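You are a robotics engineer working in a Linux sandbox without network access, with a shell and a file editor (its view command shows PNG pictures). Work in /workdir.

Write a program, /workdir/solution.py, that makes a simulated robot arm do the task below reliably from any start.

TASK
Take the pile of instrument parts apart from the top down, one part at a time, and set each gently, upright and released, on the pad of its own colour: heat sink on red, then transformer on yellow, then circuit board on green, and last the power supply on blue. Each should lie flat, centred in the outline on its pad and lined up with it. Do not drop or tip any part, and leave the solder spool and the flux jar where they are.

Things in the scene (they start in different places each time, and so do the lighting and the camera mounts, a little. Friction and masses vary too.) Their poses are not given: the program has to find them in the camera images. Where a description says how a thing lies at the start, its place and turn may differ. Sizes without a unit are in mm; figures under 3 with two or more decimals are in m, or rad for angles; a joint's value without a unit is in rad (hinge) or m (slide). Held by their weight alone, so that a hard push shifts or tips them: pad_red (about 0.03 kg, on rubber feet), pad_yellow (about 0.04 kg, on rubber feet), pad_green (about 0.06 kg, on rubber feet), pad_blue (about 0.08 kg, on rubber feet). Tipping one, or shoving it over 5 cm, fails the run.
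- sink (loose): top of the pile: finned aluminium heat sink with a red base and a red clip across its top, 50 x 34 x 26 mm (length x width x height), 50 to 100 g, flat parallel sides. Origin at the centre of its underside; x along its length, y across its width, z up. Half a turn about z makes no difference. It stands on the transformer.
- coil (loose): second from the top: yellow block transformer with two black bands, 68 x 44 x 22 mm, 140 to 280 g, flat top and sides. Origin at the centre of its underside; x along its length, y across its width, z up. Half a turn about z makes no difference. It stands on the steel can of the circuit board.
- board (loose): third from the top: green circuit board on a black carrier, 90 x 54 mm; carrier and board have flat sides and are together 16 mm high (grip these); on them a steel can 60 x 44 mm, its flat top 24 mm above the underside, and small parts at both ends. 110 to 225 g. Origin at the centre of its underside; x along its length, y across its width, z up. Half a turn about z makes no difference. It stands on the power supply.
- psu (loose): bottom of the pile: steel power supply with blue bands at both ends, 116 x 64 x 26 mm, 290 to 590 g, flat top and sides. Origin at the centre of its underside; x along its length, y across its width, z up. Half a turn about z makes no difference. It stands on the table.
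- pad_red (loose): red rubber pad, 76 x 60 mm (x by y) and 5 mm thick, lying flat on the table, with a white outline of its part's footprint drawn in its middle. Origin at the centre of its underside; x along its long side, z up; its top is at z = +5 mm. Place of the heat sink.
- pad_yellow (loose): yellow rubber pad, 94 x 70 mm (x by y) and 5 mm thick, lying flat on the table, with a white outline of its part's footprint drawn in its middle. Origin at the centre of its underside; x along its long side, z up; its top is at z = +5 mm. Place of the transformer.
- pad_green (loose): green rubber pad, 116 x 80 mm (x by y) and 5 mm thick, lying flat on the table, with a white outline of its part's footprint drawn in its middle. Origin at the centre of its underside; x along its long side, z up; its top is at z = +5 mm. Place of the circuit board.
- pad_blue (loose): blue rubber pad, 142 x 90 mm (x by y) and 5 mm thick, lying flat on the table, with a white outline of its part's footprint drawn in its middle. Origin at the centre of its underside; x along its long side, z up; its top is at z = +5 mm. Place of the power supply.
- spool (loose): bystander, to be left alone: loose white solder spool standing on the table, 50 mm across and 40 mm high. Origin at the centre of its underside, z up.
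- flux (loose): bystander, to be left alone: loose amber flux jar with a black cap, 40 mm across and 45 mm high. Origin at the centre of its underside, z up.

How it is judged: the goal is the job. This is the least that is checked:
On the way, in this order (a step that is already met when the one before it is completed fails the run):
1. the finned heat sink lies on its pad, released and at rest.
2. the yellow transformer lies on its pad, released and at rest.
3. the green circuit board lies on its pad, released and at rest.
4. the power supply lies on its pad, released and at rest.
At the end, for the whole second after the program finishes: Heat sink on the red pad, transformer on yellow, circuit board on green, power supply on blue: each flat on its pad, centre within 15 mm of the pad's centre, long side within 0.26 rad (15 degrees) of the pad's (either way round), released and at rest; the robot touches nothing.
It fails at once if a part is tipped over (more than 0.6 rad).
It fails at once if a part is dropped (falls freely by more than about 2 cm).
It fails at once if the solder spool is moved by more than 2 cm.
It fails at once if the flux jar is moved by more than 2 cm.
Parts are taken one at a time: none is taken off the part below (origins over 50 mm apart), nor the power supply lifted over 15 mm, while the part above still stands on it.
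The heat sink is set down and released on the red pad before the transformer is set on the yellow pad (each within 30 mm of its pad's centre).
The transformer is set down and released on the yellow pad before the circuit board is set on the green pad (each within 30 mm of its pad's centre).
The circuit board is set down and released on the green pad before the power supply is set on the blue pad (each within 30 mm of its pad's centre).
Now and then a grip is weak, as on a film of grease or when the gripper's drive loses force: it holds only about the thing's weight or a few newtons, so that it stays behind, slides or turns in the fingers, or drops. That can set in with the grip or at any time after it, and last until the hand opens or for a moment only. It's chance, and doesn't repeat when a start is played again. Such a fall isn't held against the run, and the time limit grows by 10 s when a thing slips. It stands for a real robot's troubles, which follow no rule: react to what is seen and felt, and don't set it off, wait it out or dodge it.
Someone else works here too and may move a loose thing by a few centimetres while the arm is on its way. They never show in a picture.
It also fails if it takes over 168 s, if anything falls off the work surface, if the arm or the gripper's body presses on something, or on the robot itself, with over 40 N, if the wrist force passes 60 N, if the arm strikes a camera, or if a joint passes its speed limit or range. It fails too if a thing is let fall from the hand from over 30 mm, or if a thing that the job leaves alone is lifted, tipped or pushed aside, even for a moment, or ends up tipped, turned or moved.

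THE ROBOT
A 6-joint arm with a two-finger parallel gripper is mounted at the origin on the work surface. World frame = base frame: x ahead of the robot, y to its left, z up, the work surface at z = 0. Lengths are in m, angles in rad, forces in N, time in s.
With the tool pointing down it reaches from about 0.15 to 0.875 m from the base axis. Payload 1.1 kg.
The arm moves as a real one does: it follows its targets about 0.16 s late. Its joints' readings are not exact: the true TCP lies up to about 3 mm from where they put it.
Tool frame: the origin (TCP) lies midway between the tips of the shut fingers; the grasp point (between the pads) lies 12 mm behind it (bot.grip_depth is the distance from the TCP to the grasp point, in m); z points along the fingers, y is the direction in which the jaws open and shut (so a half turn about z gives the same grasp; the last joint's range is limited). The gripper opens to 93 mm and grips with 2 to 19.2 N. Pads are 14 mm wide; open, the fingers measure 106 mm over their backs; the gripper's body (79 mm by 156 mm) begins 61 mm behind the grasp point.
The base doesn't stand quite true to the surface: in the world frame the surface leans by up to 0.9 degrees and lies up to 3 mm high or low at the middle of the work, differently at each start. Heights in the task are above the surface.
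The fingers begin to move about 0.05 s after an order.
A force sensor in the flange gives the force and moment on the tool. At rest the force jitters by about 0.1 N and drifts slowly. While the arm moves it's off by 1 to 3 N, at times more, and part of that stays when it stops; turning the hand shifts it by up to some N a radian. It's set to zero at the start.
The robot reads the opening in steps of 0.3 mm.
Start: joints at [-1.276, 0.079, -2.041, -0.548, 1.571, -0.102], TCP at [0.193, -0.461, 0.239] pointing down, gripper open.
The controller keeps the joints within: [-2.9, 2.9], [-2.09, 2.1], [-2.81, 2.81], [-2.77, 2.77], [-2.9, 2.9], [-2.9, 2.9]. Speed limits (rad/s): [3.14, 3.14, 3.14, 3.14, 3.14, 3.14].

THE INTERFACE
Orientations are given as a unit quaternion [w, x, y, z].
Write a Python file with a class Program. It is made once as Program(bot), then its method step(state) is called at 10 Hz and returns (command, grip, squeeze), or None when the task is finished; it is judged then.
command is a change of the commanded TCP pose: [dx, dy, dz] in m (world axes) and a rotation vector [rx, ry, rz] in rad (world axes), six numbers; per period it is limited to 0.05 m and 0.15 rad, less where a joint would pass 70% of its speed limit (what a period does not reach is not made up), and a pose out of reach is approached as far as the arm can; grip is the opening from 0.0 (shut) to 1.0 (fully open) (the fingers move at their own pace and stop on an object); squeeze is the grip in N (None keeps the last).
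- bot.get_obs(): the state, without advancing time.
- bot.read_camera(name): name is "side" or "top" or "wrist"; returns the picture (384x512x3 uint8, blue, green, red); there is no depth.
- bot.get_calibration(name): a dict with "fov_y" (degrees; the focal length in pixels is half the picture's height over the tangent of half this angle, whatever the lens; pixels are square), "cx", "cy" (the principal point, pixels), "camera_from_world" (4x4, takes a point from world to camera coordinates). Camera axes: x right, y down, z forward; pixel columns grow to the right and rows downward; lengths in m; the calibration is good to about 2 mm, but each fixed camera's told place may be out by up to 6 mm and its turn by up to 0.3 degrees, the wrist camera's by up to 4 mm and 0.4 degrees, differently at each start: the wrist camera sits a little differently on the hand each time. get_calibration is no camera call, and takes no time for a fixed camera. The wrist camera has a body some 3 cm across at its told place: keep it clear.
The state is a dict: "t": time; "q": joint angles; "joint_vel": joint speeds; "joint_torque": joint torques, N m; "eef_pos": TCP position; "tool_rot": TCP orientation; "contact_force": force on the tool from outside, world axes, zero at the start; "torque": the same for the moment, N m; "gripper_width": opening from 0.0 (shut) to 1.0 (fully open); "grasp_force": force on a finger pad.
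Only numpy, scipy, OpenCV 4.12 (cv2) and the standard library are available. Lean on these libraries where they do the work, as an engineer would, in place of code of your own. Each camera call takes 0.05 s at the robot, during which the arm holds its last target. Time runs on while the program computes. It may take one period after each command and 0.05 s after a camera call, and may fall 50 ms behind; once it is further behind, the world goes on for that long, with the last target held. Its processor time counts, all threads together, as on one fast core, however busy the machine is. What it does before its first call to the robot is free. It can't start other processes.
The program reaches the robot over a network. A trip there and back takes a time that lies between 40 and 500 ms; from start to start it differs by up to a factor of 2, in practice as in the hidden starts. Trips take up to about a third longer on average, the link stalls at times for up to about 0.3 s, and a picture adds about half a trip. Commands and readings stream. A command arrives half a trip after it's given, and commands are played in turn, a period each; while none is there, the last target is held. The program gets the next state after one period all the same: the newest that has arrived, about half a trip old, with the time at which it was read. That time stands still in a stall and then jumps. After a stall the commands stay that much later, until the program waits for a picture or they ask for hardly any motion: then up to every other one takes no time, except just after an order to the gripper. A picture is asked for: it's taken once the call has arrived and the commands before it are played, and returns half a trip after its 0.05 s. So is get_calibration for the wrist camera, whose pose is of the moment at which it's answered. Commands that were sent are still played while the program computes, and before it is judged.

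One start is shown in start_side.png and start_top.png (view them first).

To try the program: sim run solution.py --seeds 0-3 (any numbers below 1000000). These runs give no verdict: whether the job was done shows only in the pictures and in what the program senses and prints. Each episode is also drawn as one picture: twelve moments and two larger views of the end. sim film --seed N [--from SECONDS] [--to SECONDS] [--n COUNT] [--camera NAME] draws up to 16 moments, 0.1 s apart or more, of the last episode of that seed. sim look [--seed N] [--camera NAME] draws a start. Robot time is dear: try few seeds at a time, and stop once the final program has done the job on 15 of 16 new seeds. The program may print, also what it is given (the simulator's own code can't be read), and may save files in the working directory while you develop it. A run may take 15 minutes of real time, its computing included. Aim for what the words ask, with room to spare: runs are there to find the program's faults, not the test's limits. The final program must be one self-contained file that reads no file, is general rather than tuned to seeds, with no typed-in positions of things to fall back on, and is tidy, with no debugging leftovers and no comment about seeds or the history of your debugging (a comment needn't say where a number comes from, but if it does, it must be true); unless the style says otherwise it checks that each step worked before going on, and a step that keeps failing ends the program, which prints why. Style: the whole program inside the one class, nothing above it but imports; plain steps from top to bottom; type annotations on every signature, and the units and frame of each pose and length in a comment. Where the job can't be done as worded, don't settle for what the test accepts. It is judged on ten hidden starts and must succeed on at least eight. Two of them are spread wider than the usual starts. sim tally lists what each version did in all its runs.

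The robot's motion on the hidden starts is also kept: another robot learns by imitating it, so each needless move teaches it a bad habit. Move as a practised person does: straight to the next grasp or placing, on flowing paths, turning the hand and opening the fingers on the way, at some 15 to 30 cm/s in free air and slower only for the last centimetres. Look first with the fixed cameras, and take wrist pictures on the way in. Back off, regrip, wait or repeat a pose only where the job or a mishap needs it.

View /workdir/start_side.png

View /workdir/start_top.png

```bash
cd /workdir; ls -la; sim --help; sim run --help; sim look --help; sim film --help; nproc; python3 -V
```

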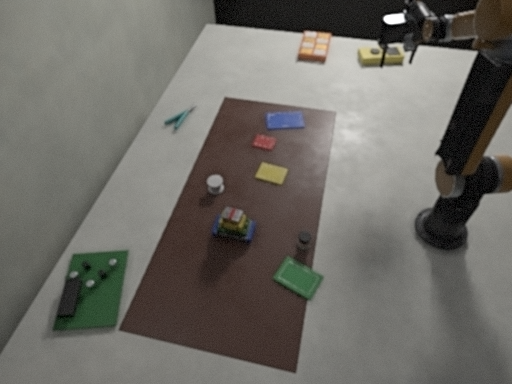

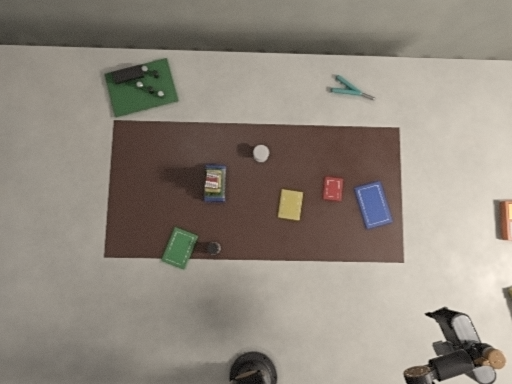

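```text
total 508
drwxr-xr-x  3 agent agent   4096 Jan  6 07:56 .
drwxr-xr-x 23 root  root    4096 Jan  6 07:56 ..
drwxr-xr-x  2 agent agent   4096 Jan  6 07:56 pics
-rw-r--r--  1 agent agent 267797 Jan  1  1970 start_side.png
-rw-r--r--  1 agent agent 236002 Jan  1  1970 start_top.png
usage: sim [-h] {run,look,film,tally} ...

positional arguments:
  {run,look,film,tally}

options:
  -h, --help            show this help message and exit
usage: sim run [-h] [--seeds SEEDS] [--film] program

positional arguments:
  program

options:
  -h, --help     show this help message and exit
  --seeds SEEDS
  --film
usage: sim look [-h] [--seed SEED] [--camera CAMERA]

options:
  -h, --help       show this help message and exit
  --seed SEED
  --camera CAMERA
usage: sim film [-h] [--seed SEED] [--from START] [--to STOP] [--n N]
                [--camera CAMERA]

options:
  -h, --help       show this help message and exit
  --seed SEED
  --from START
  --to STOP
  --n N
  --camera CAMERA
4
Python 3.13.15
```

```bash
cd /workdir; for s in 0 1 2 3 4 5; do sim look --seed $s; done; sim look --seed 0 --camera wrist; ls -la pics; python3 -c "import cv2,scipy,numpy;print(cv2.__version__,scipy.__version__,numpy.__version__)"; pip list 2>/dev/null
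```

```text
picture: /workdir/pics/look_1.png
picture: /workdir/pics/look_2.png
picture: /workdir/pics/look_3.png
picture: /workdir/pics/look_4.png
picture: /workdir/pics/look_5.png
picture: /workdir/pics/look_6.png
picture: /workdir/pics/look_7.png
total 1816
drwxr-xr-x 2 agent agent   4096 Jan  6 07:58 .
drwxr-xr-x 3 agent agent   4096 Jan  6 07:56 ..
-rw-r--r-- 1 agent agent 267644 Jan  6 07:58 look_1.png
-rw-r--r-- 1 agent agent 265938 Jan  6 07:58 look_2.png
-rw-r--r-- 1 agent agent 268176 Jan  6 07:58 look_3.png
-rw-r--r-- 1 agent agent 271690 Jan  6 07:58 look_4.png
-rw-r--r-- 1 agent agent 262637 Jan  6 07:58 look_5.png
-rw-r--r-- 1 agent agent 275244 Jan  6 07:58 look_6.png
-rw-r--r-- 1 agent agent 224396 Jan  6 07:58 look_7.png
4.12.0 1.16.1 2.3.5
```

```bash
cd /workdir; for s in 0 1 2 3 4 5 6 7; do sim look --seed $s --camera top; done; python3 -c "
import cv2,numpy as np
r=lambda i:cv2.imread(f'pics/look_{i}.png')
print(r(1).shape)
cv2.imwrite('m1.png',np.vstack([np.hstack([r(i) for i in (1,2,3)]),np.hstack([r(i) for i in (4,5,7)])]))
cv2.imwrite('m2.png',np.vstack([np.hstack([r(i) for i in (8,9,10,11)]),np.hstack([r(i) for i in (12,13,14,15)])]))
"
```

View /workdir/m1.png

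View /workdir/m2.png

```text
picture: /workdir/pics/look_8.png
picture: /workdir/pics/look_9.png
picture: /workdir/pics/look_10.png
picture: /workdir/pics/look_11.png
picture: /workdir/pics/look_12.png
picture: /workdir/pics/look_13.png
picture: /workdir/pics/look_14.png
picture: /workdir/pics/look_15.png
(384, 512, 3)
```

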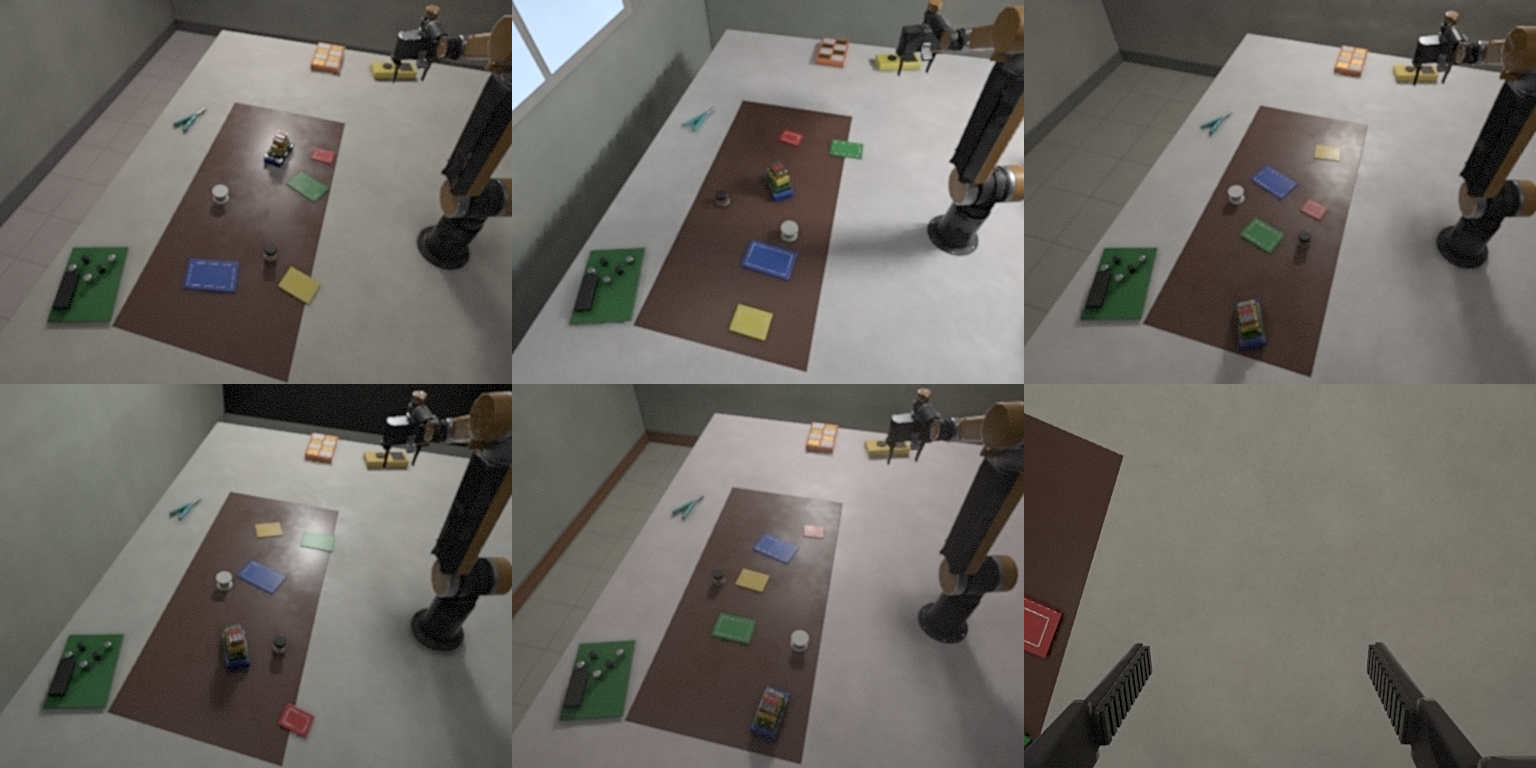

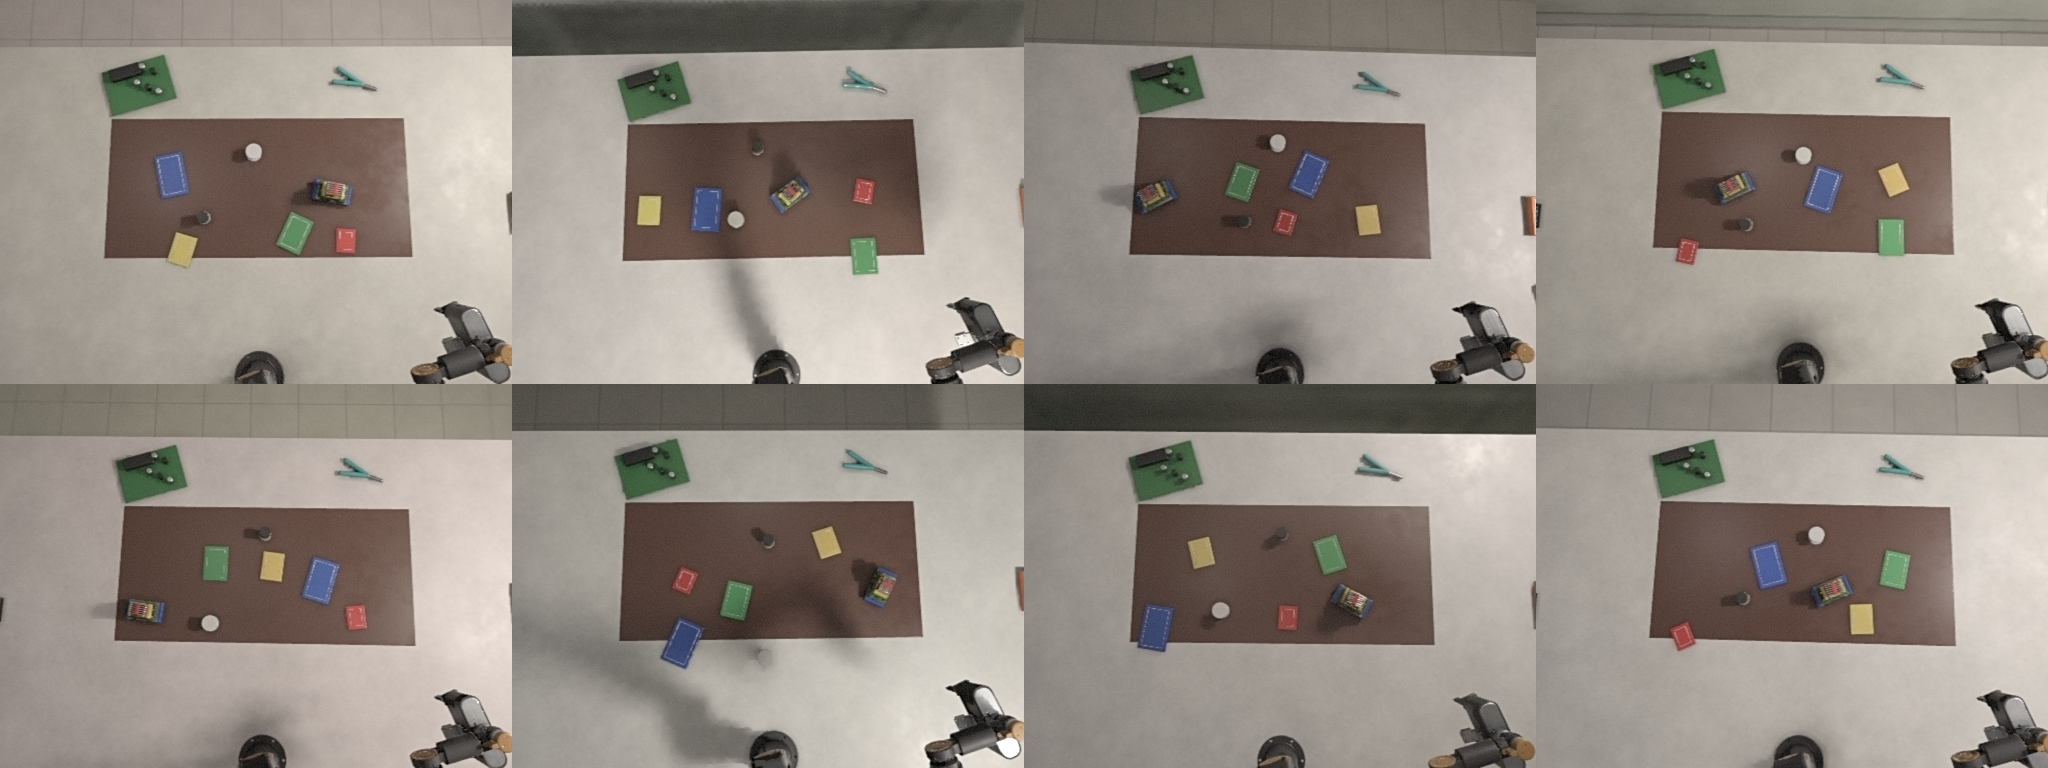

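```bash
cd /workdir; mkdir -p dev data; cat > dev/probe0.py <<'E'
import numpy as np, cv2, pickle, time, os
class Program:
    def __init__(s, bot):
        s.bot=bot; s.n=0
        np.set_printoptions(precision=4,suppress=True)
        print(dir(bot)); print(bot.get_obs())
        d={}
        for c in ('top','side','wrist'):
            d[c]=(bot.read_camera(c),bot.get_calibration(c)); print(c,d[c][1],bot.get_obs()['t'])
        d['obs']=bot.get_obs()
        k=len(os.listdir('/workdir/data'))
        pickle.dump(d,open(f'/workdir/data/start{k}.pkl','wb'))
    def step(s,st):
        s.n+=1
        print(st['t'])
        if s.n>3: return None
        return np.zeros(6),1.0,None
E
sim run dev/probe0.py --seeds 0; ls data
```

```text
seed 0: ran (2.06 s)
  peaks (forces smoothed over 0.04 s; joint_speed as a share of its limit): {'wrist_N': 0.04, 'joint_speed': 0.0}
  printed:
    ['PlanningError', '__class__', '__delattr__', '__dict__', '__dir__', '__doc__', '__eq__', '__format__', '__ge__', '__getattribute__', '__getstate__', '__gt__', '__hash__', '__init__', '__init_subclass__', '__le__', '__lt__', '__module__', '__ne__', '__new__', '__reduce__', '__reduce_ex__', '__repr__', '__setattr__', '__sizeof__', '__str__', '__subclasshook__', '__weakref__', 'get_calibration', 'get_obs', 'grip_depth', 'read_camera']
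    {'t': 0.0, 'q': array([-1.2763,  0.0789, -2.0417, -0.5476,  1.5708, -0.1023]), 'joint_vel': array([ 0.0005, -0.0046, -0.0015, -0.001 , -0.0015,  0.0003]), 'joint_torque': array([ -0.0369, -12.2669,   8.5474,  -1.6665,  -0.0073,   0.0013]), 'eef_pos': array([ 0.1931, -0.4605,  0.2377]), 'tool_rot': array([-0.0007,  0.8326, -0.5539, -0.0008]), 'contact_force': array([0., 0., 0.]), 'torque': array([-0.    , -0.0005,  0.0003]), 'grasp_force': 0.0, 'gripper_width': 1.0011168384879725}
    top {'fov_y': 54.56141967509257, 'cx': 253.9738976928576, 'cy': 189.57178374619025, 'camera_from_world': array([[-0.0073, -1.    , -0.0064,  0.0182],
           [-0.9896,  0.0082, -0.1434,  0.5718],
           [ 0.1435,  0.0053, -0.9896,  1.1335],
           [ 0.    ,  0.    ,  0.    ,  1.    ]])} 0.1
    side {'fov_y': 54.47668945997451, 'cx': 256.925244808808, 'cy': 191.99248137052845, 'camera_from_world': array([[-0.9589, -0.2835,  0.0116,  0.5475],
           [-0.2265,  0.7402, -0.6331,  0.1626],
           [ 0.1709, -0.6097, -0.774 ,  1.1096],
           [ 0.    ,  0.    ,  0.    ,  1.    ]])} 0.2333
    wrist {'fov_y': 55.74675304149721, 'cx': 249.34543472113032, 'cy': 195.07674423890555, 'camera_from_world': array([[-0.9221, -0.387 , -0.0017, -0.0069],
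           [-0.3713,  0.8833,  0.2864,  0.4417],
           [-0.1094,  0.2647, -0.9581,  0.5286],
           [ 0.    ,  0.    ,  0.    ,  1.    ]])} 0.4083
    0.4083
    0.5
    0.6083
    0.7
seed 0 drawn, picture: /workdir/pics/film_1_0.png
1 run
start0.pkl
```

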